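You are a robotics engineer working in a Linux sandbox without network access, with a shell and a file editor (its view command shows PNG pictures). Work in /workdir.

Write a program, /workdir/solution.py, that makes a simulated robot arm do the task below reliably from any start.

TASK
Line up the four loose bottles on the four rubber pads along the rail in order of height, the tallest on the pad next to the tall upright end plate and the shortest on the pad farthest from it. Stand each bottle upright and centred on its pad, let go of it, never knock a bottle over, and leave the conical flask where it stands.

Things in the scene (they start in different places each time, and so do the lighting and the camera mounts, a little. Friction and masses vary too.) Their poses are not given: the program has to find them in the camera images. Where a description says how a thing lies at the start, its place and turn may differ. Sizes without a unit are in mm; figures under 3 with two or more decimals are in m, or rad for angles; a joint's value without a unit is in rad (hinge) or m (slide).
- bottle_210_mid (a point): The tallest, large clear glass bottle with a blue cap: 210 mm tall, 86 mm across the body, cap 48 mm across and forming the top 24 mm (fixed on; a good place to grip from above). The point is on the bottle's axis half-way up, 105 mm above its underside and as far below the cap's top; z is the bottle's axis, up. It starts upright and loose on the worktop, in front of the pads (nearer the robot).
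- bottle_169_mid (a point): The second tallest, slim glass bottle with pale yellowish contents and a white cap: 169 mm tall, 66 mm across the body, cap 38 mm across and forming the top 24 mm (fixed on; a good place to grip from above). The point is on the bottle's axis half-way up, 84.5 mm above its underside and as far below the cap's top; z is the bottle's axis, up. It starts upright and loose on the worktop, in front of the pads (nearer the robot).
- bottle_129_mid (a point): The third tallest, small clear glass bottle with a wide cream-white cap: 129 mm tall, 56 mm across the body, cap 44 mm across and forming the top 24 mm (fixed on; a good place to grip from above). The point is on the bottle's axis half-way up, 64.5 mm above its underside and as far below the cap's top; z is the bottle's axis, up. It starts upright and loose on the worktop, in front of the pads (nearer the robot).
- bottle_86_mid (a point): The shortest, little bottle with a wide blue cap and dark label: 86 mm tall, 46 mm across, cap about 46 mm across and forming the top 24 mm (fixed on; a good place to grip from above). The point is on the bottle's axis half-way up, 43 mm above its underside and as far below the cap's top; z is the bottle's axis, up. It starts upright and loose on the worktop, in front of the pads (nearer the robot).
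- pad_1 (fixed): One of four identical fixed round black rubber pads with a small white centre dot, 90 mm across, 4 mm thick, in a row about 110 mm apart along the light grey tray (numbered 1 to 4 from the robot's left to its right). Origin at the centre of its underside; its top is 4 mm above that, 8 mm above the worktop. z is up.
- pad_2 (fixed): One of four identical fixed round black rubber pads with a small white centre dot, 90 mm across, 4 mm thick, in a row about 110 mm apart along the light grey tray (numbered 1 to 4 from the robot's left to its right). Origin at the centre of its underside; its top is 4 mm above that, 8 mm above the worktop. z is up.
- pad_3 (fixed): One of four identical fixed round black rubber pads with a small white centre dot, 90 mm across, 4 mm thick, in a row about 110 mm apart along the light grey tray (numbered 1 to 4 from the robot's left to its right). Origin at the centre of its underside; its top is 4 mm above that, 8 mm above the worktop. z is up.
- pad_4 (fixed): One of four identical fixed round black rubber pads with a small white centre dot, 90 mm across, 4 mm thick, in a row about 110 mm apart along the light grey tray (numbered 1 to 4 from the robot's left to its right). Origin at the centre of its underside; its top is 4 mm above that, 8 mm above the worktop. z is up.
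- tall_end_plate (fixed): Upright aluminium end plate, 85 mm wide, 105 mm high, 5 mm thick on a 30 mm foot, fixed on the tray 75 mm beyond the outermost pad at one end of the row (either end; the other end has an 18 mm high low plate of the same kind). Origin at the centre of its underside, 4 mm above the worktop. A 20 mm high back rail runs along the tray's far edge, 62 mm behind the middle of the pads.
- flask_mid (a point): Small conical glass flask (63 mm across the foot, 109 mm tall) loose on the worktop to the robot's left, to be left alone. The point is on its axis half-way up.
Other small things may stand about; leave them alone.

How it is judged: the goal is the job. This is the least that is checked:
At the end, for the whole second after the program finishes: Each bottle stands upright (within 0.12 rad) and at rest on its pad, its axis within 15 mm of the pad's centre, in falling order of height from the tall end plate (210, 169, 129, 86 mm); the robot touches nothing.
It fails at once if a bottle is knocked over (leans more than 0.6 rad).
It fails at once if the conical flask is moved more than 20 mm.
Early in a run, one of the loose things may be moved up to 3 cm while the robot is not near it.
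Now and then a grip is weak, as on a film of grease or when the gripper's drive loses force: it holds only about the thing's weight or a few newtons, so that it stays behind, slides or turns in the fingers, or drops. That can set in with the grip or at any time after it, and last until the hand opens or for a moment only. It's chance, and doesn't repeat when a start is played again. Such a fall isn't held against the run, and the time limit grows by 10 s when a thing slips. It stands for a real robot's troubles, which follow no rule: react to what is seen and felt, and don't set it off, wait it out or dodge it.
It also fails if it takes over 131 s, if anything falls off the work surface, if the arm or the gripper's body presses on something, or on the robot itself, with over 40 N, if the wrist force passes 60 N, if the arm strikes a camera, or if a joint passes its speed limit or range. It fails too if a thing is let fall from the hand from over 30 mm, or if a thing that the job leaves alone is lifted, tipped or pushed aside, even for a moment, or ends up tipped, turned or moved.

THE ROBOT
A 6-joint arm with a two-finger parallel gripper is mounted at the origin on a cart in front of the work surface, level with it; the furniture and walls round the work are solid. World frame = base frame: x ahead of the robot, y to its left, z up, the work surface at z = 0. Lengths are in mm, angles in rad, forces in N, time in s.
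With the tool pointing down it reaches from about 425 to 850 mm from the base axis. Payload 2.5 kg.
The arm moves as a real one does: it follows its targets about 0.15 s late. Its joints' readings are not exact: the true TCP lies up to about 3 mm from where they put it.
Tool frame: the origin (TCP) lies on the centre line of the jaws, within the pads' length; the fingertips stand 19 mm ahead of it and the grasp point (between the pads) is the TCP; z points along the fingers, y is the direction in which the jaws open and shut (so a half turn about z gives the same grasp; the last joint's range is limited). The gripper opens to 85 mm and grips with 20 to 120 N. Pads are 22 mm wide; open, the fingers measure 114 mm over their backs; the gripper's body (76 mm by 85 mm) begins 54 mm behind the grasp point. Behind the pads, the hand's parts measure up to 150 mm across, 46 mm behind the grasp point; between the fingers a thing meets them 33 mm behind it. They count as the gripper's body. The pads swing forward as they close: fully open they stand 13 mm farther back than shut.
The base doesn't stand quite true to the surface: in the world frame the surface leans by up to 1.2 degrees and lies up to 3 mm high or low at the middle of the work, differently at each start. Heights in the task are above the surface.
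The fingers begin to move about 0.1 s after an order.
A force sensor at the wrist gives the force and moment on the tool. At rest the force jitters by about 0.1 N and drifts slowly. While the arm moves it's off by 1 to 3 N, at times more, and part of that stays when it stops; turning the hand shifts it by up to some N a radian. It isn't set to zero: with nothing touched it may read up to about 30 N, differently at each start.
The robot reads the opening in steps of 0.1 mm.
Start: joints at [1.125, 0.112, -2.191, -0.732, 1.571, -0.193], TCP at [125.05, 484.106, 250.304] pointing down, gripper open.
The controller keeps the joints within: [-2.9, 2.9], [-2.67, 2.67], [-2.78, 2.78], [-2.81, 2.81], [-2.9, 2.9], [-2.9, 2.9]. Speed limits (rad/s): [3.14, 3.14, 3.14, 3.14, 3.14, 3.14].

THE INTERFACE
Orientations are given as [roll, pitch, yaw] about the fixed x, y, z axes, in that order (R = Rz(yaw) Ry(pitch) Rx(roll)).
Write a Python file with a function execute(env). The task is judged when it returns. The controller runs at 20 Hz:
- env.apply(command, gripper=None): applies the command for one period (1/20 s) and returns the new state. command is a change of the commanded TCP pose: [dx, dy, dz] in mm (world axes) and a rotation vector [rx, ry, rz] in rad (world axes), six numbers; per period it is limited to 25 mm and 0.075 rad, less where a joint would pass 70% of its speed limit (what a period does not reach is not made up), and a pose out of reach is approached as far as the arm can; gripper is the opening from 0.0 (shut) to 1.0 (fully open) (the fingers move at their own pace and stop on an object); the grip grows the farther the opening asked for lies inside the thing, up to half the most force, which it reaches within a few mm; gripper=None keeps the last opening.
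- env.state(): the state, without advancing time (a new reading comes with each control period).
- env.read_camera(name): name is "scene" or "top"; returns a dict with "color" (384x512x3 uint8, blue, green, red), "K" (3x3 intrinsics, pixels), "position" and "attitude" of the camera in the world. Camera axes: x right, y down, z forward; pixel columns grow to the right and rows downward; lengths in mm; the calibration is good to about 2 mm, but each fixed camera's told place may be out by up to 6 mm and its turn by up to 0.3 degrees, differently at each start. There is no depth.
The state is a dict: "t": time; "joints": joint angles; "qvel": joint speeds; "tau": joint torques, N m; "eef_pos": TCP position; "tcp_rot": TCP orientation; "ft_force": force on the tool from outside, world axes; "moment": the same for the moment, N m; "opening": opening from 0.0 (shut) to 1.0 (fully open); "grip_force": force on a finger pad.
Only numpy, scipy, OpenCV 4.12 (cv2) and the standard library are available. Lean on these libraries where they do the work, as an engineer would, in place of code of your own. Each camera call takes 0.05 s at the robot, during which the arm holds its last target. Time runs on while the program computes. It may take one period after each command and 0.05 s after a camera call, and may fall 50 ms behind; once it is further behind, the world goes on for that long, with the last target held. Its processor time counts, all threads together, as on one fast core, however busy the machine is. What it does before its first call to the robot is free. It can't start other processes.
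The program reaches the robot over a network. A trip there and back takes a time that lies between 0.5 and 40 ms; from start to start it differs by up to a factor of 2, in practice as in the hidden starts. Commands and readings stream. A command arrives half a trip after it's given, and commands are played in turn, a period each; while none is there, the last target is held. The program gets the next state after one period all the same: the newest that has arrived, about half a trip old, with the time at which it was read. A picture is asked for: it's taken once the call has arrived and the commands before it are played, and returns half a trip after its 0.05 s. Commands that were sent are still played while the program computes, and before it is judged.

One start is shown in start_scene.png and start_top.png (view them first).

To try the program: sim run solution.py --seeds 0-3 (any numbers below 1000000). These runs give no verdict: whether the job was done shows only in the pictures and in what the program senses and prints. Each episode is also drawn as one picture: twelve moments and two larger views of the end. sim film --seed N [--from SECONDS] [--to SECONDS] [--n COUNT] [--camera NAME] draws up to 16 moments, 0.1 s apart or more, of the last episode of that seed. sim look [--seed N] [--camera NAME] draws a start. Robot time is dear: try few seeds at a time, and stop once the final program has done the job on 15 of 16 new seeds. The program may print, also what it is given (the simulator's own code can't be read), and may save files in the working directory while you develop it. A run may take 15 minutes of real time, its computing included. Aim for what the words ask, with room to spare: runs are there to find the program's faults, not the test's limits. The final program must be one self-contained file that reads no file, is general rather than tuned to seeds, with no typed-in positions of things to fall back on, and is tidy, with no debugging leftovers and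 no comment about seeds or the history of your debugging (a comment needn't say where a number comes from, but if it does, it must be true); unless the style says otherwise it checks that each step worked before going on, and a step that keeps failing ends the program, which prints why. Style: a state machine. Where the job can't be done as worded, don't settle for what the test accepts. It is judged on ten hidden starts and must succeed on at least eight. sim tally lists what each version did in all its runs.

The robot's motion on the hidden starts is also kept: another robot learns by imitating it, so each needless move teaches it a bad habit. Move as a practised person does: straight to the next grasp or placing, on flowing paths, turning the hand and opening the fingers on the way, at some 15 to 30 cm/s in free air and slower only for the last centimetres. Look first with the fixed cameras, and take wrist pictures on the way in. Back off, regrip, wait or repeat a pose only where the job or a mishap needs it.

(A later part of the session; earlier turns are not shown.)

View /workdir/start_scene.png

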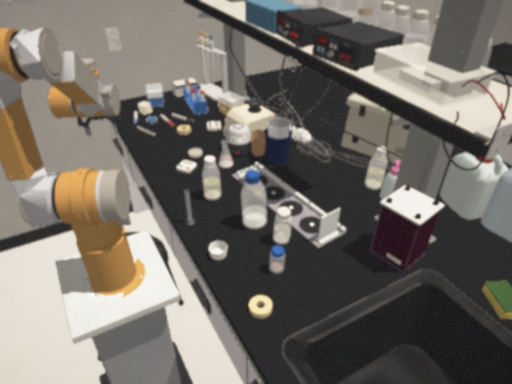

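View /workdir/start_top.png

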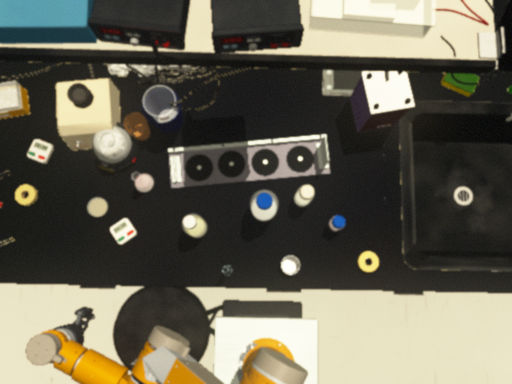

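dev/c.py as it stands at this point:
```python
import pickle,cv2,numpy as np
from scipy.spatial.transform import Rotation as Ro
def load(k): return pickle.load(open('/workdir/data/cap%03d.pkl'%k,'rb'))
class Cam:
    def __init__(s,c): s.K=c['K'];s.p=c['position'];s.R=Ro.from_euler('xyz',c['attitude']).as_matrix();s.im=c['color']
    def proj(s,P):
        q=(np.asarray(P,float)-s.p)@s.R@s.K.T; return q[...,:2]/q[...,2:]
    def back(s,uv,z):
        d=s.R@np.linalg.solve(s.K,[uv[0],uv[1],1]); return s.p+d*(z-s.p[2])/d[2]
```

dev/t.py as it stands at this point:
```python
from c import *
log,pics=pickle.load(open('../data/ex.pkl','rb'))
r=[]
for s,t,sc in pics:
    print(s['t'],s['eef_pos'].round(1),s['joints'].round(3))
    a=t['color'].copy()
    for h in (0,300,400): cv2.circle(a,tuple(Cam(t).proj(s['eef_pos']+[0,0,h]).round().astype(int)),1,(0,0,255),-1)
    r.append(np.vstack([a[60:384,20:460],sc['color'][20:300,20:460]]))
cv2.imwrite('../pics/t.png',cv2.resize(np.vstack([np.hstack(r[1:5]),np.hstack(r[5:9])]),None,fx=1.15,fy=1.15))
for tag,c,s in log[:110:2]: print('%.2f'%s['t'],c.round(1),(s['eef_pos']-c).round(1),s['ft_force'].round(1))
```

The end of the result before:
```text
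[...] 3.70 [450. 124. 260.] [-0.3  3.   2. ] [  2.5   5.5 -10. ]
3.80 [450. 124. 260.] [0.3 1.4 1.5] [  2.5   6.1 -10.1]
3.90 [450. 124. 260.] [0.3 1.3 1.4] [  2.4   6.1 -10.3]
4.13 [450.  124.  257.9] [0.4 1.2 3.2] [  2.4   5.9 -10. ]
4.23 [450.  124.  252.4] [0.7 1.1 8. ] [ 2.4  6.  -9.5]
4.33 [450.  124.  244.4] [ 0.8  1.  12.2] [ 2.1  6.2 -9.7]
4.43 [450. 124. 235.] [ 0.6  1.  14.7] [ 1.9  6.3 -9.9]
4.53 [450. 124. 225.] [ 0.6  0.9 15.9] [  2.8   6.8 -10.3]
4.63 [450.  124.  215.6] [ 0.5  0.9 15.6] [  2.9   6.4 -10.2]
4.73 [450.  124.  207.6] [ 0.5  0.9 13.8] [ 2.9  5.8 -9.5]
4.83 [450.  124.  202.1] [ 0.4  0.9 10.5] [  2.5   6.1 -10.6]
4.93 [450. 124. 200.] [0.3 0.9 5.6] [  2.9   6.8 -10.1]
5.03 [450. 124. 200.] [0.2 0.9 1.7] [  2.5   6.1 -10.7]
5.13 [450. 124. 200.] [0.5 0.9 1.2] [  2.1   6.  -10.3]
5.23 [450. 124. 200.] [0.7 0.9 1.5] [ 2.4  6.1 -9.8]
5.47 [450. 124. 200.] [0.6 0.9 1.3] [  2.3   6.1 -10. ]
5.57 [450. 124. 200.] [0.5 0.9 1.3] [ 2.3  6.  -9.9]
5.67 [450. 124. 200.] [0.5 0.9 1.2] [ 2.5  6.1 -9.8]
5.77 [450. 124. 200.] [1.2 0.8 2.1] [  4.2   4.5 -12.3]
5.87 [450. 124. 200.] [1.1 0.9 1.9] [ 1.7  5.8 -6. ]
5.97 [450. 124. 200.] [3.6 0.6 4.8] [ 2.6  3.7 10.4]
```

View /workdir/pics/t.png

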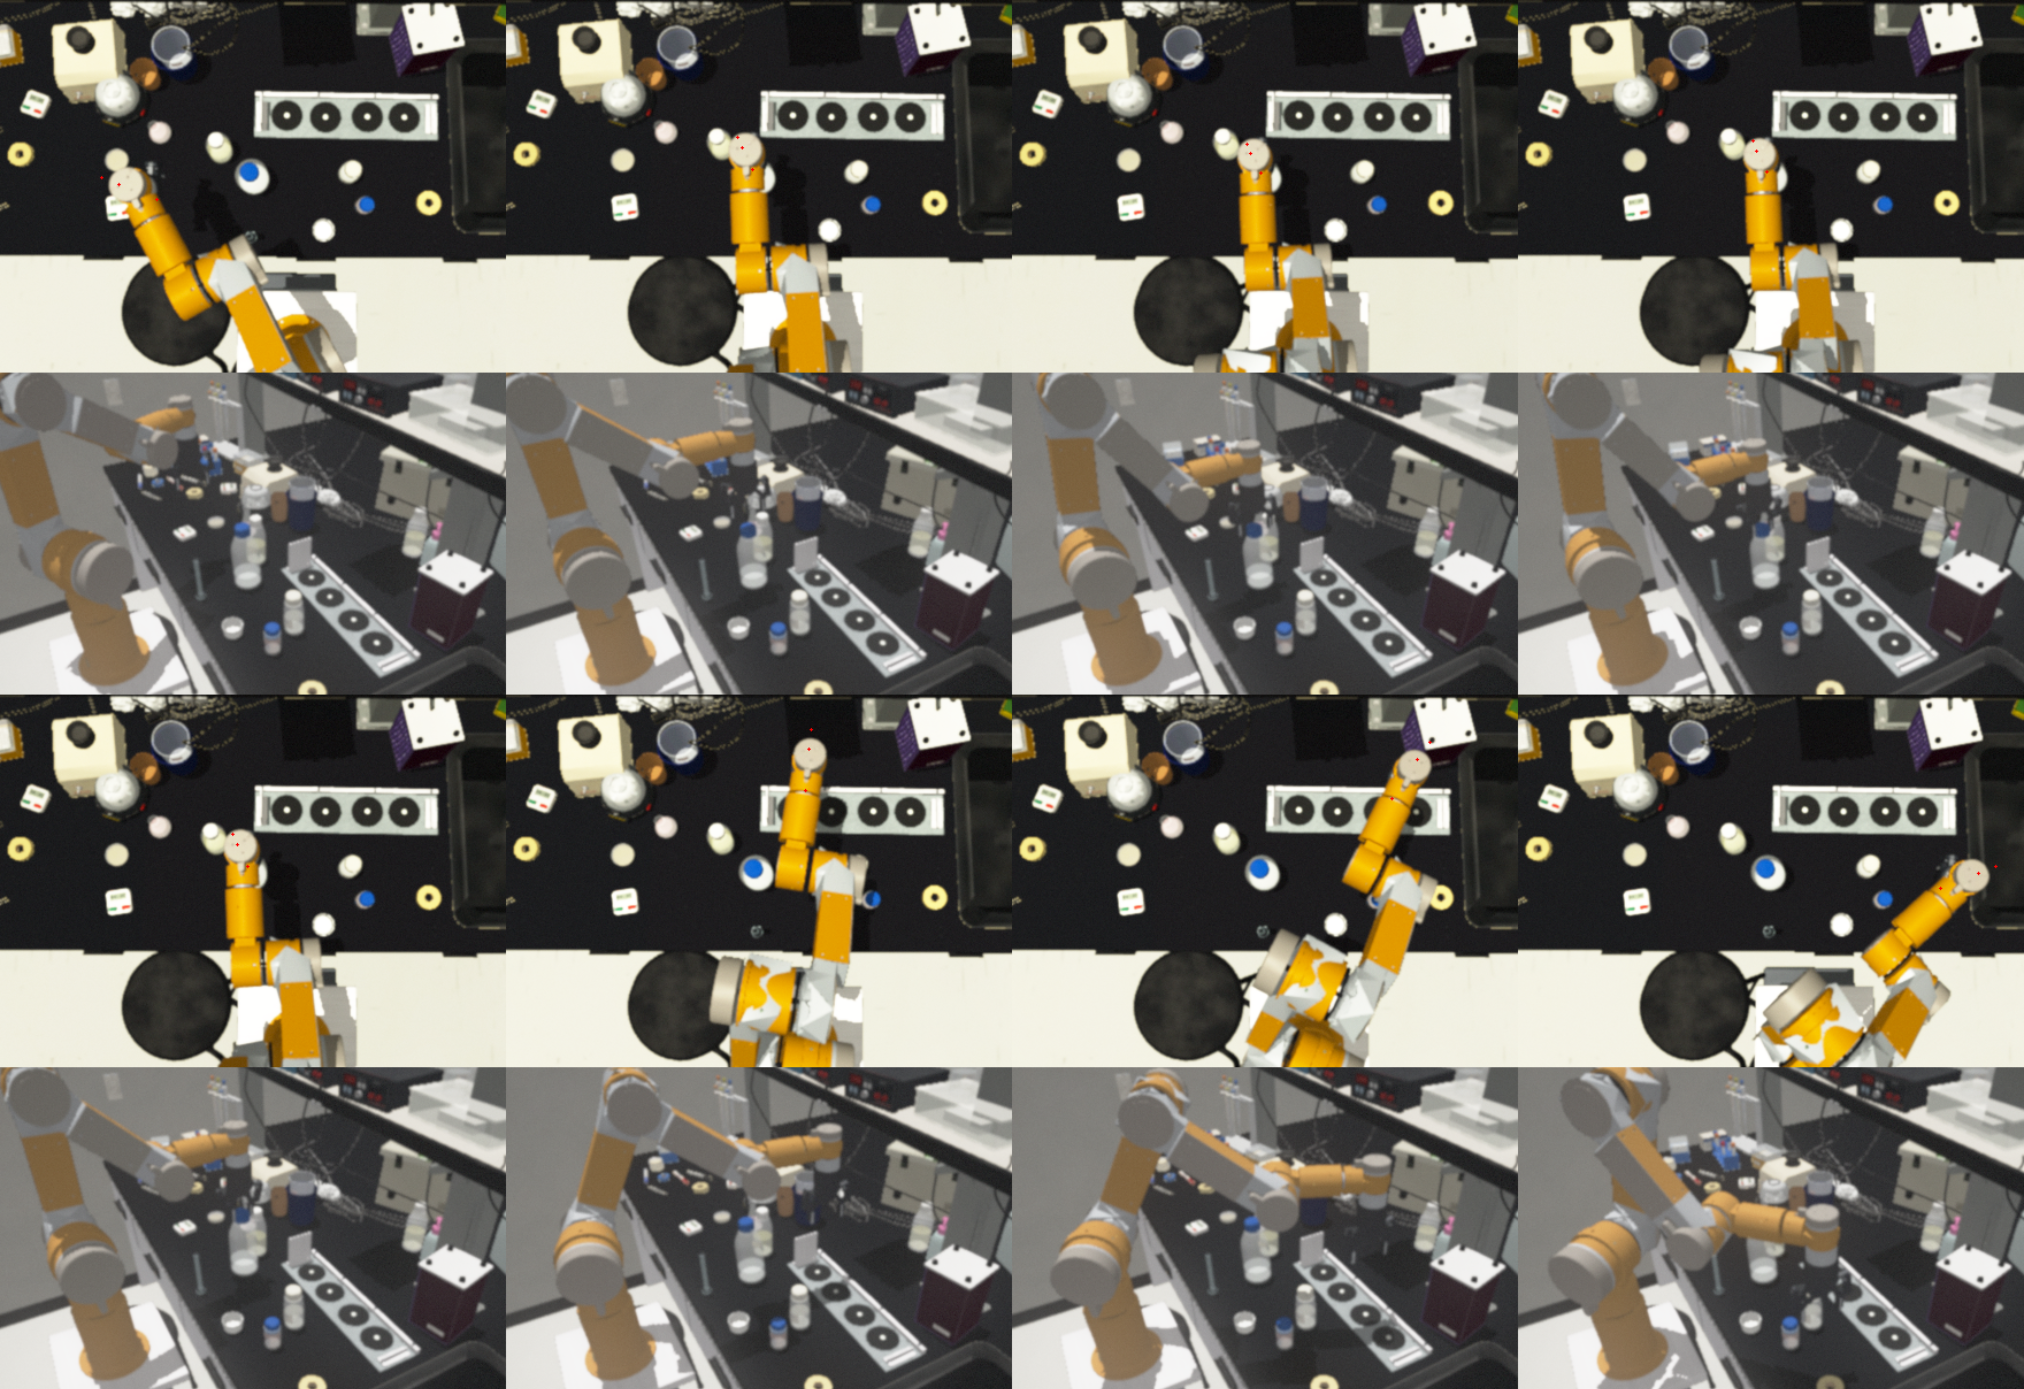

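```bash
cd /workdir; sim film --seed 0 --from 5.5 --to 7 --n 6 --camera help; sim film --seed 0 --from 5.5 --to 7 --n 6; cd dev; cat > t.py <<'E'
from c import *
log,pics=pickle.load(open('../data/ex.pkl','rb'))
r=[]
for i in (2,3,4,5,6):
    s,t,sc=pics[i]
    u,v=Cam(sc).proj([450,124,190]).astype(int)
    r.append(cv2.resize((255*(sc['color'][v-50:v+55,u-25:u+25]/255.)**.7).astype('u1'),None,fx=7,fy=7,interpolation=cv2.INTER_CUBIC))
cv2.imwrite('../pics/t.png',np.hstack(r))
for tag,c,s in log:
    if tag in('close','lift'): print('%.2f'%s['t'],s['moment'].round(2),s['tcp_rot'].round(3))
E
python3 t.py; ls ../pics
```

View /workdir/pics/t.png

View /workdir/pics/film_21_0.png

```text
picture: /workdir/pics/part_0_0.png
5.42 [ 0.17 -0.16 -0.06] [ 3.14  -0.005  1.5  ]
5.47 [ 0.17 -0.17 -0.06] [ 3.14  -0.005  1.5  ]
5.52 [ 0.16 -0.17 -0.06] [ 3.14  -0.005  1.5  ]
5.57 [ 0.17 -0.18 -0.06] [ 3.14  -0.005  1.5  ]
5.62 [ 0.17 -0.17 -0.06] [ 3.14  -0.005  1.5  ]
5.67 [ 0.17 -0.17 -0.06] [ 3.14  -0.005  1.5  ]
5.72 [ 0.17 -0.16 -0.06] [ 3.141 -0.005  1.5  ]
5.77 [ 0.01 -0.3  -0.07] [ 3.138 -0.004  1.5  ]
5.82 [ 0.11 -0.1  -0.06] [ 3.138 -0.005  1.5  ]
5.87 [ 0.08 -0.05 -0.06] [ 3.138 -0.005  1.5  ]
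5.92 [ 0.1  -0.05 -0.05] [ 3.138 -0.005  1.5  ]
5.97 [-0.34 -0.23 -0.13] [ 3.129 -0.004  1.5  ]
6.02 [-0.5   0.44 -0.12] [ 3.125 -0.004  1.5  ]
6.07 [-0.46  0.28 -0.12] [ 3.125 -0.004  1.5  ]
6.12 [-0.45  0.31 -0.13] [ 3.125 -0.004  1.5  ]
6.17 [-0.44  0.28 -0.12] [ 3.125 -0.004  1.5  ]
6.22 [-0.43  0.29 -0.12] [ 3.125 -0.004  1.5  ]
6.27 [-0.44  0.29 -0.13] [ 3.125 -0.004  1.5  ]
6.32 [-0.44  0.29 -0.12] [ 3.125 -0.004  1.5  ]
6.37 [-0.44  0.29 -0.12] [ 3.125 -0.004  1.5  ]
6.54 [-0.44  0.29 -0.12] [ 3.125 -0.004  1.5  ]
6.59 [-0.43  0.26 -0.12] [ 3.125 -0.004  1.5  ]
6.64 [-0.38 -0.11 -0.14] [ 3.125 -0.004  1.499]
6.69 [-0.28 -0.58 -0.14] [ 3.128 -0.004  1.499]
6.74 [-0.12 -1.21 -0.14] [ 3.133 -0.004  1.499]
6.79 [-0.02 -1.31 -0.08] [ 3.139e+00 -3.000e-03  1.500e+00]
6.84 [ 0.18 -0.17 -0.07] [-3.137e+00 -3.000e-03  1.500e+00]
6.89 [ 0.29  0.19 -0.07] [-3.131e+00 -3.000e-03  1.500e+00]
6.94 [ 0.25 -0.12 -0.07] [-3.13e+00 -3.00e-03  1.50e+00]
6.99 [ 0.15 -0.23 -0.07] [-3.134e+00 -3.000e-03  1.500e+00]
7.04 [ 0.14 -0.27 -0.07] [-3.136e+00 -3.000e-03  1.500e+00]
7.09 [ 0.22 -0.2  -0.07] [-3.136 -0.004  1.5  ]
7.14 [ 0.22 -0.17 -0.06] [-3.136 -0.004  1.5  ]
7.19 [ 0.16 -0.17 -0.07] [-3.137 -0.004  1.5  ]
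7.24 [ 0.15 -0.23 -0.06] [-3.138 -0.004  1.5  ]
7.29 [ 0.21 -0.23 -0.07] [-3.139 -0.004  1.5  ]
7.34 [ 0.2  -0.19 -0.06] [-3.139 -0.004  1.5  ]
7.39 [ 0.16 -0.18 -0.07] [-3.139 -0.004  1.5  ]
7.44 [ 0.16 -0.19 -0.07] [-3.139 -0.004  1.5  ]
7.49 [ 0.2  -0.19 -0.06] [-3.14  -0.004  1.5  ]
film_21_0.png
look_1.png
look_2.png
m_scene.png
m_top.png
part_0_0.png
t.png
t2.png
v0.png
v1.png
refused: cameras: scene, top
```

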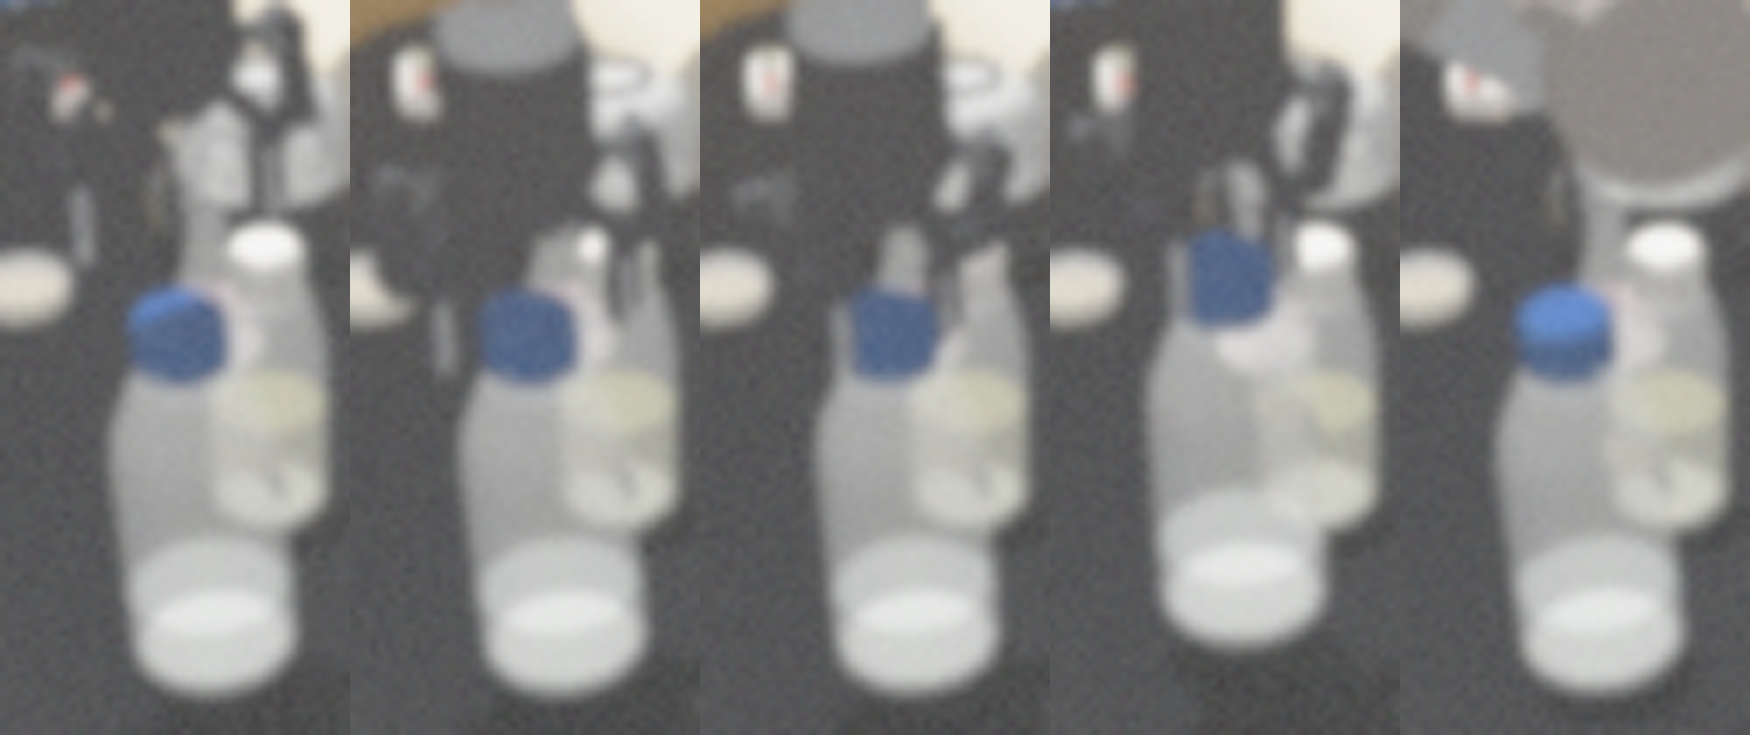

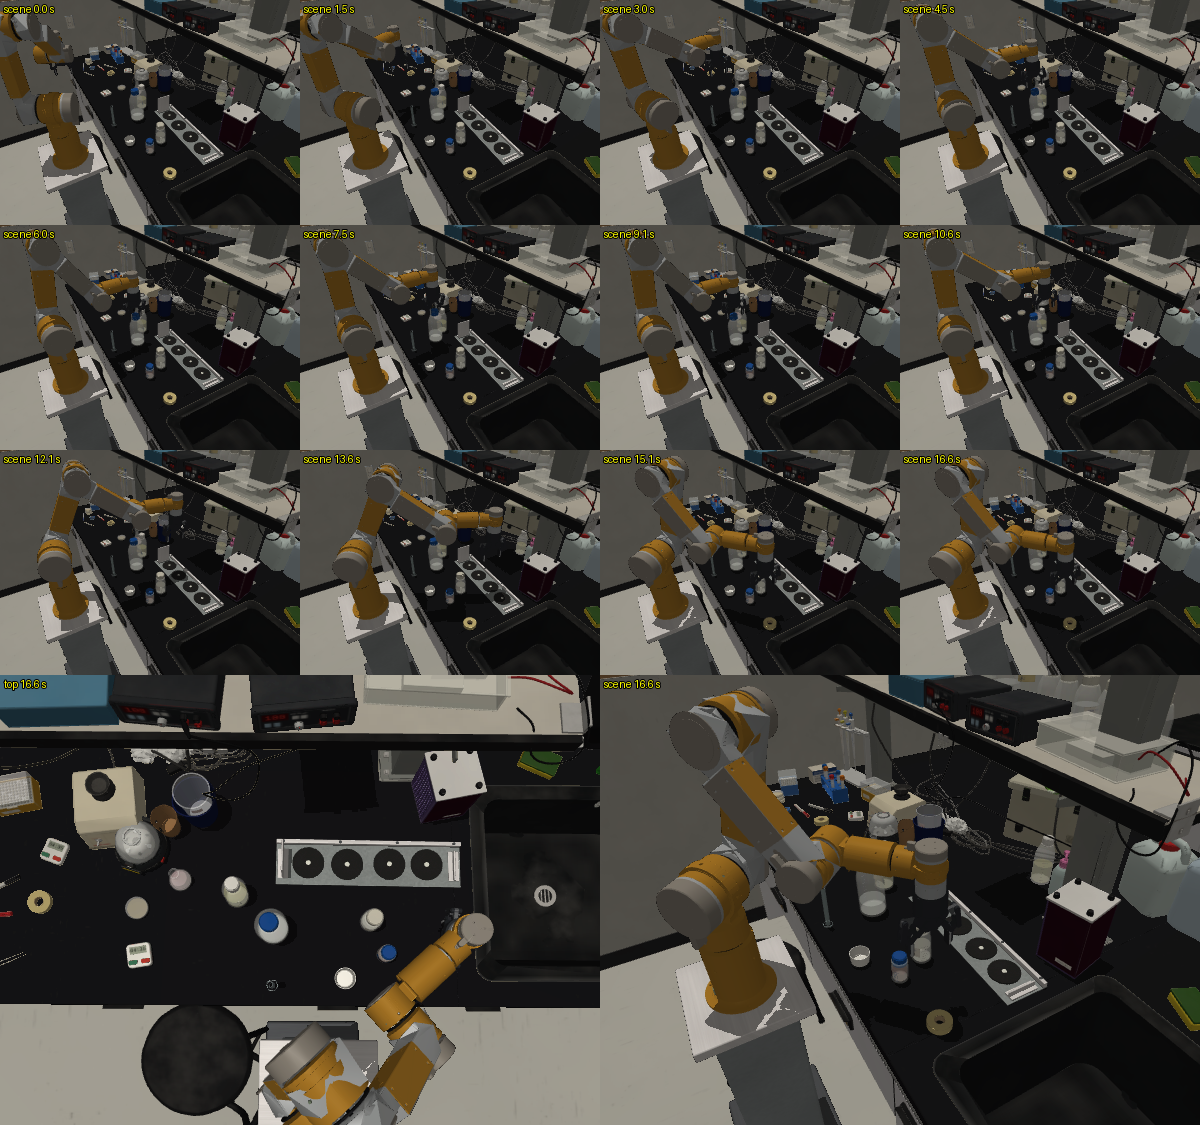

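```bash
cd /workdir/dev; cat > t.py <<'E'
from c import *
from scipy import ndimage as ni
from scipy.optimize import least_squares as ls
log,pics=pickle.load(open('../data/ex.pkl','rb'))
def fitdisc(C,P,r,f):
    a=np.linspace(0,2*np.pi,48,endpoint=False);e=np.c_[np.cos(a),np.sin(a),0*a]
    P=P.copy()
    for w in (16,8,5):
        rr=r+np.linspace(-w,w,41)
        uv=C.proj(P+e[:,None]*rr[None,:,None])
        g=-np.gradient(ni.map_coordinates(f,[uv[...,1],uv[...,0]],order=3),axis=1)
        pts=P[:2]+e[:,:2]*rr[g.argmax(1)][:,None]
        o=ls(lambda x:np.linalg.norm(pts-x[:2],axis=1)-x[2],[P[0],P[1],r],loss='cauchy',f_scale=.7)
        P[:2]=o.x[:2];r=o.x[2]
    return P,r,np.median(abs(o.fun))
ims=[]
def one(s,t,H=280):
    C=Cam(t);R=Ro.from_euler('xyz',s['tcp_rot']).as_matrix();P=s['eef_pos']-R[:,2]*H
    Q,r,e=fitdisc(C,P,36,C.im[...,0].astype(float))
    u,v=C.proj(P).astype(int)
    ims.append(cv2.resize(cv2.getRectSubPix(C.im,(60,60),(float(u),float(v))),None,fx=4,fy=4))
    print(P.round(),(Q-P).round(1),round(r,1),round(e,2))
for s,t,sc in pics: one(s,t)
for k in range(20): d=load(k);one(d['state'],d['top'][0])
ims+=[ims[0]]*3
cv2.imwrite('../pics/t.png',np.vstack([np.hstack(ims[i:i+8]) for i in range(0,32,8)]))
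E
python3 t.py
```

View /workdir/pics/t.png

```text
[125. 484. 529.] [ 9.3 -8.3  0. ] 28.8 0.55
[380. 330. 561.] [ 3.7 -5.3  0. ] 31.1 0.49
[450. 124. 541.] [ 1.3 -2.6  0. ] 31.1 0.54
[450. 124. 481.] [ 0.9 -2.1  0. ] 31.6 0.37
[450. 124. 486.] [ 1.2 -2.1  0. ] 31.6 0.45
[450. 124. 520.] [ 1.  -2.3  0. ] 31.5 0.52
[640.  -0. 510.] [-2.9 -0.8  0. ] 31.7 0.38
[ 620. -200.  501.] [-3.7  2.6  0. ] 31.7 0.37
[ 400. -300.  481.] [-0.6  5.8  0. ] 31.8 0.38
[125. 484. 526.] [ 1.5 -5.7  0. ] 28.8 0.54
[125. 484. 529.] [ 6.  -0.7  0. ] 36.6 1.78
[126. 485. 527.] [ 2.4 -3.3  0. ] 38.2 1.95
[126. 485. 527.] [ 8.1 -7.5  0. ] 29.4 0.32
[125. 484. 529.] [  5.3 -12.5   0. ] 29.2 0.64
[125. 484. 529.] [ 3.  -9.7  0. ] 29.3 0.58
[125. 484. 524.] [ 5.3 -4.4  0. ] 35.9 2.19
[126. 485. 527.] [  3.7 -12.4   0. ] 28.8 0.82
[125. 484. 529.] [-0.1 -4.   0. ] 36.4 1.55
[125. 484. 526.] [  0.5 -15.2   0. ] 35.1 1.99
[125. 484. 526.] [ 1.8 -5.8  0. ] 37.5 2.08
[125. 483. 526.] [-0.2 -1.7  0. ] 38.0 1.58
[126. 485. 527.] [ 4.7 -6.8  0. ] 28.8 0.5
[126. 485. 527.] [-0.4 -5.6  0. ] 29.2 0.64
[125. 484. 524.] [ 2.6 -1.5  0. ] 37.4 2.11
[125. 483. 526.] [-1.2 -8.5  0. ] 35.1 1.03
[125. 484. 526.] [-4.2  1.   0. ] 38.2 1.85
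[125. 483. 526.] [ 2.2 -8.7  0. ] 29.5 0.54
[125. 483. 526.] [ 3.4 -2.6  0. ] 34.5 1.99
[126. 485. 527.] [ 6.1 -7.1  0. ] 28.3 0.88
```

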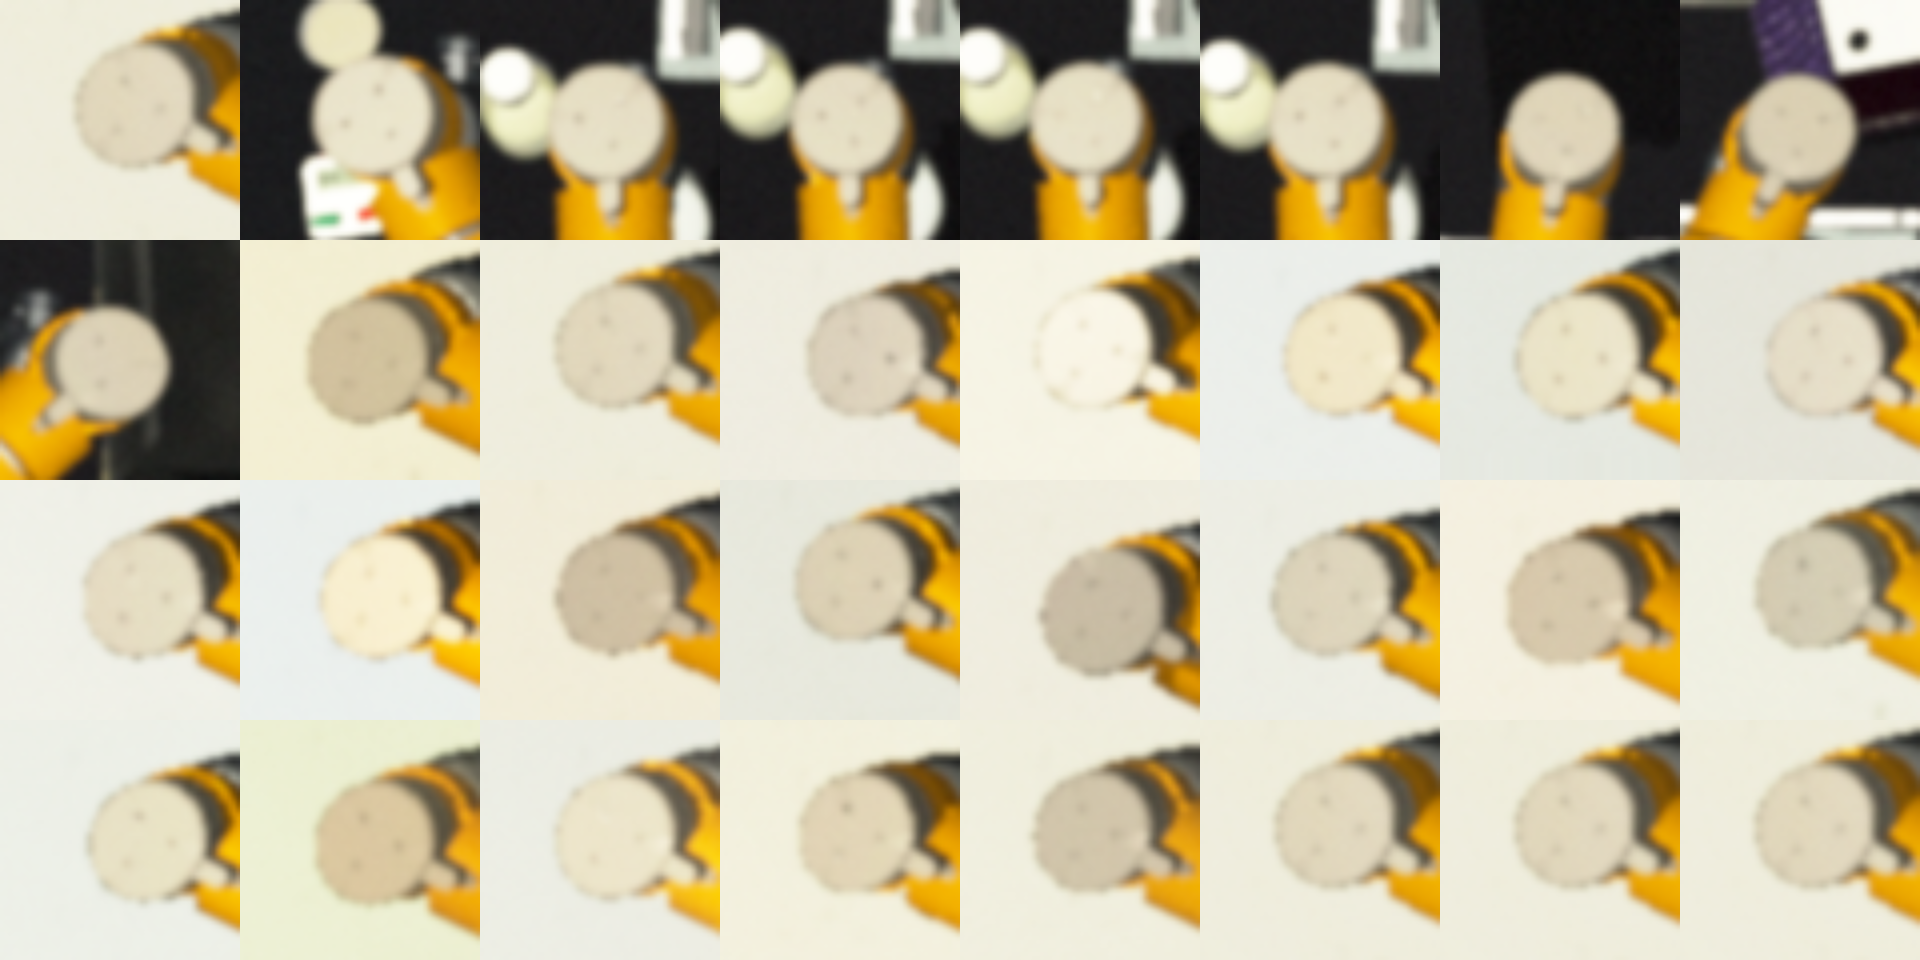

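```bash
cd /workdir/dev; cat > ex2.py <<'E'
import numpy as np, pickle, os
from scipy.spatial.transform import Rotation as Ro
def execute(env):
    log=[]
    s=env.state(); p=np.array([125.05,484.106,250.304])
    rv=np.array([0,0,1.5-1.318])
    def step(d,r=np.zeros(3),g=None,tag=''):
        nonlocal p
        s=env.apply(np.r_[d,r],g); p=p+d; log.append((tag,p.copy(),s)); return s
    def go(q,v=300,r=np.zeros(3),tag=''):
        d=np.array(q)-p;n=max(5,int(np.linalg.norm(d)/v*1.5*20));u=np.linspace(0,1,n+1);w=np.diff(u*u*(3-2*u))
        for a in w: step(d*a,r*a,tag=tag)
    def wait(n,g=None,tag=''):
        for i in range(n): step(np.zeros(3),g=g,tag=tag)
    go([380,330,280],r=rv)
    for (x,y,h,c),tests in [((449.5,125,210,48),[(4,14),(9,14),(9,2.5),(15,14)]),((537.5,213,169,38),[(5,14),(11,14)]),((469.5,-143,129,44),[(5,14),(11,14)]),((379.5,-181,86,46),[(5,14),(11,14)])]:
        go([p[0],p[1],260]);go([x,y,260]);go([x,y,h+20])
        for dep,sq in tests:
            go([x,y,h-dep],150);wait(5);f0=log[-1][2]['ft_force'];n=len(log)
            wait(16,(c-sq)/85);go([x,y,h-dep+15],100);wait(5)
            go([x,y,h-dep+4],100)
            for i in range(12):
                s=step(np.array([0,0,-1.]))
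                if s['ft_force'][2]-f0[2]>3:break
            wait(8,1.0)
            L=log[n+5:]
            print(h,dep,sq)
            print(' op',*['%.1f'%(s['opening']*85) for _,_,s in L]);print(' gf',*['%.0f'%s['grip_force'] for _,_,s in L]);print(' fz',*['%.1f'%(s['ft_force']-f0)[2] for _,_,s in L]);print(' z ',*['%.1f'%(s['eef_pos'][2]-h) for _,_,s in L])
E
cd ..; sim run dev/ex2.py --seeds 0
```

```text
seed 0: ran (38.61 s)
  peaks (forces smoothed over 0.04 s; joint_speed as a share of its limit): {'wrist_N': 21.41, 'joint_speed': 0.54}
  printed:
    210 4 14
     op 61.2 53.9 46.4 45.3 45.3 45.3 45.3 45.3 45.3 45.3 45.3 45.3 45.3 45.3 45.2 45.2 45.2 45.2 45.2 45.2 45.2 45.2 45.2 45.2 45.2 45.2 45.2 45.2 45.2 45.2 45.2 45.2 45.2 45.2 45.2 48.7 56.0 63.2 70.2 76.9 83.3
     gf 0 0 36 62 62 62 62 62 62 62 62 62 62 62 61 60 60 60 60 60 60 60 60 60 60 60 60 60 60 60 60 61 61 61 62 1 0 0 0 0 0
     fz 0.1 0.0 11.6 10.2 5.9 4.6 4.5 5.4 6.2 6.5 6.3 6.3 6.3 3.4 -2.7 -7.8 -8.6 -5.7 -4.0 -4.7 -6.1 -6.6 -6.2 -5.6 -5.2 -5.0 -6.3 -8.2 -7.0 -6.0 -5.8 -3.4 3.2 7.9 12.4 2.7 -0.2 -0.1 0.3 0.2 0.3
     z  -3.4 -3.6 -3.1 -2.8 -2.8 -2.8 -2.8 -2.8 -2.8 -2.8 -2.8 -2.8 -2.8 -2.8 -2.7 -2.1 0.4 5.2 9.3 10.7 10.3 9.7 9.8 10.0 9.8 8.4 5.3 1.9 -0.4 -1.3 -1.9 -2.6 -2.7 -2.8 -2.8 -3.6 -5.3 -6.0 -6.2 -6.3 -6.4
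    210 9 14
     op 61.2 53.9 47.2 47.0 47.0 47.0 47.0 47.0 47.0 47.0 47.0 47.0 47.0 47.0 47.0 46.9 46.9 46.9 46.9 46.9 46.9 46.9 46.9 46.9 46.9 46.9 46.9 46.9 46.9 46.9 46.9 46.9 46.9 46.9 46.9 50.5 57.5 64.8 71.7 78.4 84.2
     gf 0 1 59 57 58 58 58 58 58 58 58 58 58 58 58 58 58 58 58 58 58 58 58 58 58 58 58 58 58 58 58 59 59 60 60 1 0 0 0 0 0
     fz -0.1 2.8 2.1 6.9 7.4 7.7 7.9 7.8 7.8 7.8 7.7 7.8 7.8 3.2 -2.4 -7.2 -7.0 -6.3 -3.8 -4.9 -6.2 -6.8 -6.2 -5.9 -5.3 -4.6 -5.2 -6.4 -7.0 -6.5 -5.6 -1.8 5.4 11.6 15.7 3.7 -0.2 -0.2 0.1 -0.1 0.1
     z  -9.0 -8.4 -7.1 -7.2 -7.2 -7.2 -7.2 -7.2 -7.2 -7.2 -7.2 -7.2 -7.2 -7.1 -7.2 -6.6 -4.4 -0.0 3.9 5.5 5.2 4.7 4.7 5.0 4.7 3.4 0.3 -3.1 -5.3 -6.4 -6.9 -7.1 -7.1 -7.2 -7.2 -8.1 -9.9 -10.8 -11.0 -11.2 -11.3
    210 9 2.5
     op 61.2 53.9 47.3 47.2 47.0 47.0 47.0 47.0 47.0 47.0 47.0 47.0 47.0 47.0 47.0 46.9 46.9 46.9 46.9 46.9 46.9 46.9 46.9 46.9 46.9 46.9 46.9 46.9 46.9 46.9 46.9 46.9 46.9 46.9 46.9 50.5 57.5 64.8 71.7 78.4 84.2
     gf 0 1 57 58 58 58 58 58 58 58 58 58 58 58 58 58 58 58 58 58 58 58 58 58 58 58 58 58 58 58 58 59 59 59 60 1 0 0 0 0 0
     fz -0.0 3.4 2.8 3.7 4.3 4.5 4.4 4.6 4.7 5.2 5.2 5.1 4.5 1.5 -3.6 -8.5 -7.5 -5.0 -4.1 -5.2 -6.4 -6.7 -6.2 -5.6 -5.1 -4.8 -4.9 -6.6 -6.7 -6.6 -5.7 -2.4 5.1 11.3 15.8 3.4 -1.0 -0.4 -0.1 -0.2 0.1
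     z  -9.1 -8.4 -7.1 -7.2 -7.2 -7.1 -7.2 -7.2 -7.2 -7.2 -7.2 -7.2 -7.2 -7.2 -7.1 -6.4 -3.4 1.3 4.9 5.9 5.5 4.9 5.1 5.3 4.9 3.3 0.2 -3.2 -5.4 -6.4 -6.9 -7.1 -7.2 -7.2 -7.3 -8.1 -9.9 -10.8 -11.0 -11.1 -11.3
    210 15 14
     op 61.2 53.9 50.2 50.2 50.2 50.2 50.2 50.2 50.2 50.2 50.2 50.2 50.2 50.1 50.1 49.9 49.9 49.9 49.9 49.9 49.9 49.9 49.9 49.9 49.9 49.9 49.9 49.9 49.9 49.9 49.9 49.9 49.9 49.9 53.5 60.6 67.7 74.5 81.1 84.9
     gf 2 7 59 59 59 59 59 59 59 59 59 59 59 59 59 59 59 59 59 59 59 59 59 59 59 59 59 59 59 59 60 61 62 64 1 0 0 0 0 0
     fz 2.4 7.9 10.5 10.0 10.0 10.1 10.0 10.0 9.9 10.1 10.0 10.1 9.8 5.4 0.4 -6.9 -7.9 -5.4 -4.4 -4.6 -5.7 -6.6 -6.4 -5.7 -5.4 -4.3 -5.7 -7.0 -7.2 -6.5 -2.1 3.1 8.9 14.4 2.7 -0.4 0.4 0.2 0.2 0.1
     z  -14.8 -13.3 -12.6 -12.7 -12.6 -12.6 -12.7 -12.6 -12.6 -12.6 -12.6 -12.6 -12.6 -12.5 -12.6 -12.2 -10.3 -6.1 -2.3 -0.7 -0.8 -1.3 -1.3 -1.1 -1.3 -2.7 -5.7 -9.1 -11.3 -12.4 -12.5 -12.6 -12.6 -12.7 -13.5 -15.1 -15.9 -16.1 -16.3 -16.3
    169 5 14
     op 61.2 53.9 46.2 38.6 37.7 37.7 37.7 37.7 37.7 37.7 37.7 37.7 37.7 37.7 37.7 37.7 37.7 37.7 37.7 37.7 37.7 37.7 37.7 37.7 37.7 37.7 37.7 37.7 37.7 37.7 37.7 37.7 37.7 37.7 37.7 37.7 41.3 48.3 55.7 62.9 70.0 76.7
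     gf 0 0 0 44 56 56 56 56 56 57 57 57 57 56 55 55 56 55 55 55 55 55 55 55 55 55 55 55 55 55 55 55 57 60 62 64 0 0 0 0 0 0
     fz -0.2 0.0 0.2 10.8 5.1 3.4 3.5 4.2 4.2 5.0 5.2 5.4 5.2 4.3 -0.6 -5.1 -4.6 -1.6 -0.9 -2.0 -3.2 -3.4 -3.1 -3.1 -2.8 -2.7 -3.2 -4.5 -4.1 -3.6 -3.0 -2.9 0.2 5.8 11.3 15.6 3.2 -1.2 -0.3 0.4 -0.2 -0.4
     z  -4.5 -4.4 -4.5 -4.1 -3.9 -3.9 -3.9 -3.9 -3.9 -3.9 -3.9 -3.9 -3.9 -3.9 -3.8 -3.4 -0.3 4.8 8.6 9.7 9.3 8.9 9.1 9.1 8.9 7.6 4.7 1.2 -1.1 -2.2 -2.8 -3.6 -3.9 -3.9 -4.0 -4.0 -4.9 -7.7 -8.6 -8.4 -8.5 -8.6
    169 11 14
     op 61.2 53.9 46.2 40.9 40.7 40.7 40.7 40.7 40.7 40.7 40.7 40.7 40.7 40.7 40.7 40.7 40.7 40.7 40.7 40.7 40.7 40.7 40.7 40.7 40.7 40.7 40.7 40.7 40.7 40.7 40.7 40.7 40.7 40.7 40.7 40.7 44.3 51.5 58.7 66.0 72.8 79.5
     gf 0 0 1 58 58 58 58 58 58 58 58 58 58 58 57 57 57 57 57 57 57 57 57 57 57 57 57 57 57 57 57 57 59 60 61 62 1 0 0 0 0 0
     fz -0.2 -0.3 -0.3 -1.7 1.2 1.8 2.1 2.5 2.3 2.4 2.7 2.8 2.9 1.1 -2.2 -5.5 -5.2 -2.6 -1.8 -2.5 -3.4 -3.8 -3.2 -2.9 -2.8 -2.0 -3.0 -3.7 -3.7 -3.5 -2.8 -3.2 2.3 5.5 9.3 13.6 3.8 -1.3 -0.8 -0.1 -0.2 -0.3
     z  -11.0 -11.0 -11.0 -10.1 -10.3 -10.3 -10.3 -10.3 -10.3 -10.3 -10.3 -10.3 -10.3 -10.3 -10.3 -9.4 -5.7 -0.4 3.1 4.0 3.5 3.1 3.3 3.3 2.9 1.6 -1.3 -4.8 -7.1 -8.2 -8.8 -9.6 -10.3 -10.3 -10.4 -10.4 -11.2 -13.6 -14.5 -14.4 -14.5 -14.6
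    129 5 14
     op 61.2 53.9 46.2 41.1 41.1 41.1 41.1 41.1 41.1 41.1 41.1 41.1 41.1 41.1 41.0 41.0 41.0 41.0 41.0 41.0 41.0 41.0 41.0 41.0 41.0 41.0 41.0 41.0 41.0 41.0 41.0 41.0 41.0 41.0 44.5 51.8 59.0 66.2 73.0 79.7
     gf 0 0 1 56 56 57 57 57 57 57 57 57 57 57 56 56 56 56 56 56 56 56 56 56 56 56 56 56 56 56 56 58 58 58 1 0 0 0 0 0
     fz -0.0 0.0 0.8 -0.8 3.0 5.0 5.5 5.4 5.5 5.5 5.6 5.6 5.5 1.1 -3.3 -4.4 -3.4 -2.2 -1.7 -2.1 -2.4 -2.8 -2.5 -2.3 -2.0 -1.8 -2.3 -2.6 -3.6 -3.1 -2.3 6.0 6.7 11.5 2.5 -0.3 -0.2 0.0 -0.3 -0.1
     z  -4.3 -4.4 -4.5 -3.6 -3.8 -3.8 -3.8 -3.8 -3.8 -3.8 -3.8 -3.8 -3.8 -3.8 -3.7 -2.1 1.9 6.4 9.1 9.9 9.7 9.4 9.4 9.4 8.7 6.8 4.2 1.2 -0.9 -2.1 -2.9 -3.7 -3.8 -3.8 -4.6 -6.2 -6.6 -6.7 -6.8 -6.7
    129 11 14
     op 61.2 53.9 46.4 44.8 44.8 44.8 44.8 44.8 44.8 44.8 44.8 44.8 44.8 44.8 44.7 44.7 44.7 44.7 44.7 44.7 44.7 44.7 44.7 44.7 44.7 44.7 44.7 44.7 44.7 44.7 44.7 44.7 44.7 44.7 44.7 44.7 48.2 55.4 62.7 69.6 76.5 82.9
     gf 0 1 37 60 60 60 60 59 60 60 60 60 60 59 59 59 59 59 59 59 59 59 59 59 59 59 59 59 59 59 59 59 60 62 63 64 1 0 0 0 0 0
     fz -0.1 -0.4 10.5 9.1 5.6 5.1 4.9 4.8 5.0 4.9 4.9 5.0 4.9 1.0 -3.6 -5.1 -2.6 -1.8 -1.6 -2.3 -3.0 -3.0 -3.0 -2.3 -2.0 -1.9 -2.3 -3.3 -2.9 -2.5 -2.3 -2.4 2.2 11.4 17.4 22.2 4.3 -1.1 -0.1 0.2 -0.5 -0.2
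     z  -11.0 -11.0 -10.3 -10.1 -10.0 -10.0 -10.0 -10.0 -10.1 -10.0 -10.0 -10.1 -10.1 -10.0 -9.9 -8.1 -3.7 0.5 3.1 3.8 3.7 3.5 3.4 3.5 2.7 0.7 -1.9 -4.8 -6.8 -8.1 -8.9 -9.8 -10.0 -10.0 -10.1 -10.2 -11.0 -14.0 -14.3 -14.3 -14.6 -14.4
    86 5 14
     op 61.2 53.9 46.2 40.6 40.5 40.5 40.3 40.3 43.0 43.5 43.6 43.6 43.6 43.6 43.6 42.0 38.6 38.4 38.2 38.1 38.1 38.1 38.1 38.1 38.1 38.2 38.5 41.0 42.0 42.8 43.5 43.6 43.6 43.6 43.8 43.8 43.9 43.9 44.0 44.0 47.4 54.7 61.9 69.0 75.8 82.2
     gf 0 0 0 60 60 60 61 61 10 3 2 2 2 2 1 1 2 2 2 2 2 2 2 2 3 5 4 1 2 3 2 2 3 2 2 2 2 2 2 2 0 0 0 0 0 0
     fz 0.2 0.0 0.1 4.7 6.9 7.4 4.0 2.5 0.4 0.5 0.5 0.6 0.4 -0.4 -1.2 -0.2 0.3 0.5 0.2 0.4 0.1 0.5 0.4 1.1 1.2 1.5 2.4 1.4 2.0 2.8 0.3 0.8 0.8 1.1 0.9 0.9 1.1 1.0 0.7 0.2 0.1 0.2 0.2 0.3 0.3 0.3
     z  -4.2 -4.3 -4.5 -3.8 -3.8 -3.8 -3.9 -4.1 -4.5 -4.6 -4.7 -4.7 -4.7 -4.7 -3.6 -0.4 3.8 7.2 9.1 9.8 9.9 9.8 9.7 9.5 8.4 6.2 3.1 0.8 -1.1 -2.3 -3.4 -4.4 -5.2 -6.1 -7.0 -8.0 -9.0 -10.0 -11.0 -12.0 -12.8 -13.1 -13.1 -13.0 -12.9 -12.9
    86 11 14
     op 61.2 53.9 46.2 41.8 41.8 41.8 41.8 41.8 41.8 41.8 41.8 41.8 41.8 41.8 41.8 41.8 41.8 41.8 41.8 41.8 41.8 41.8 41.8 41.8 41.8 41.8 41.8 41.8 41.8 41.8 41.8 41.8 41.8 41.8 41.8 45.3 52.4 59.6 66.9 73.7 80.3
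     gf 0 0 0 62 62 62 62 62 62 62 62 62 62 62 62 62 62 62 62 62 62 62 62 62 62 62 62 62 62 62 62 62 63 64 64 0 0 0 0 0 0
     fz 0.1 0.2 0.0 0.4 2.5 4.0 4.0 3.5 3.5 3.3 3.8 4.3 3.9 0.9 -1.8 -0.4 -0.3 0.1 0.0 -0.3 -0.6 -0.6 -0.6 -0.1 -0.0 0.1 -0.5 -1.2 -1.1 -0.5 -0.5 -0.1 6.3 14.8 21.6 2.3 -1.4 1.1 -0.3 0.4 0.2
     z  -11.0 -11.0 -11.0 -10.5 -10.5 -10.5 -10.5 -10.5 -10.5 -10.5 -10.5 -10.5 -10.5 -10.5 -9.7 -6.6 -2.5 1.0 3.1 3.8 3.8 3.6 3.6 3.4 2.2 -0.1 -3.0 -5.7 -7.4 -8.5 -9.3 -10.2 -10.5 -10.6 -10.6 -11.6 -13.7 -13.4 -13.9 -13.8 -13.8
seed 0 drawn, picture: /workdir/pics/film_22_0.png
1 run
```

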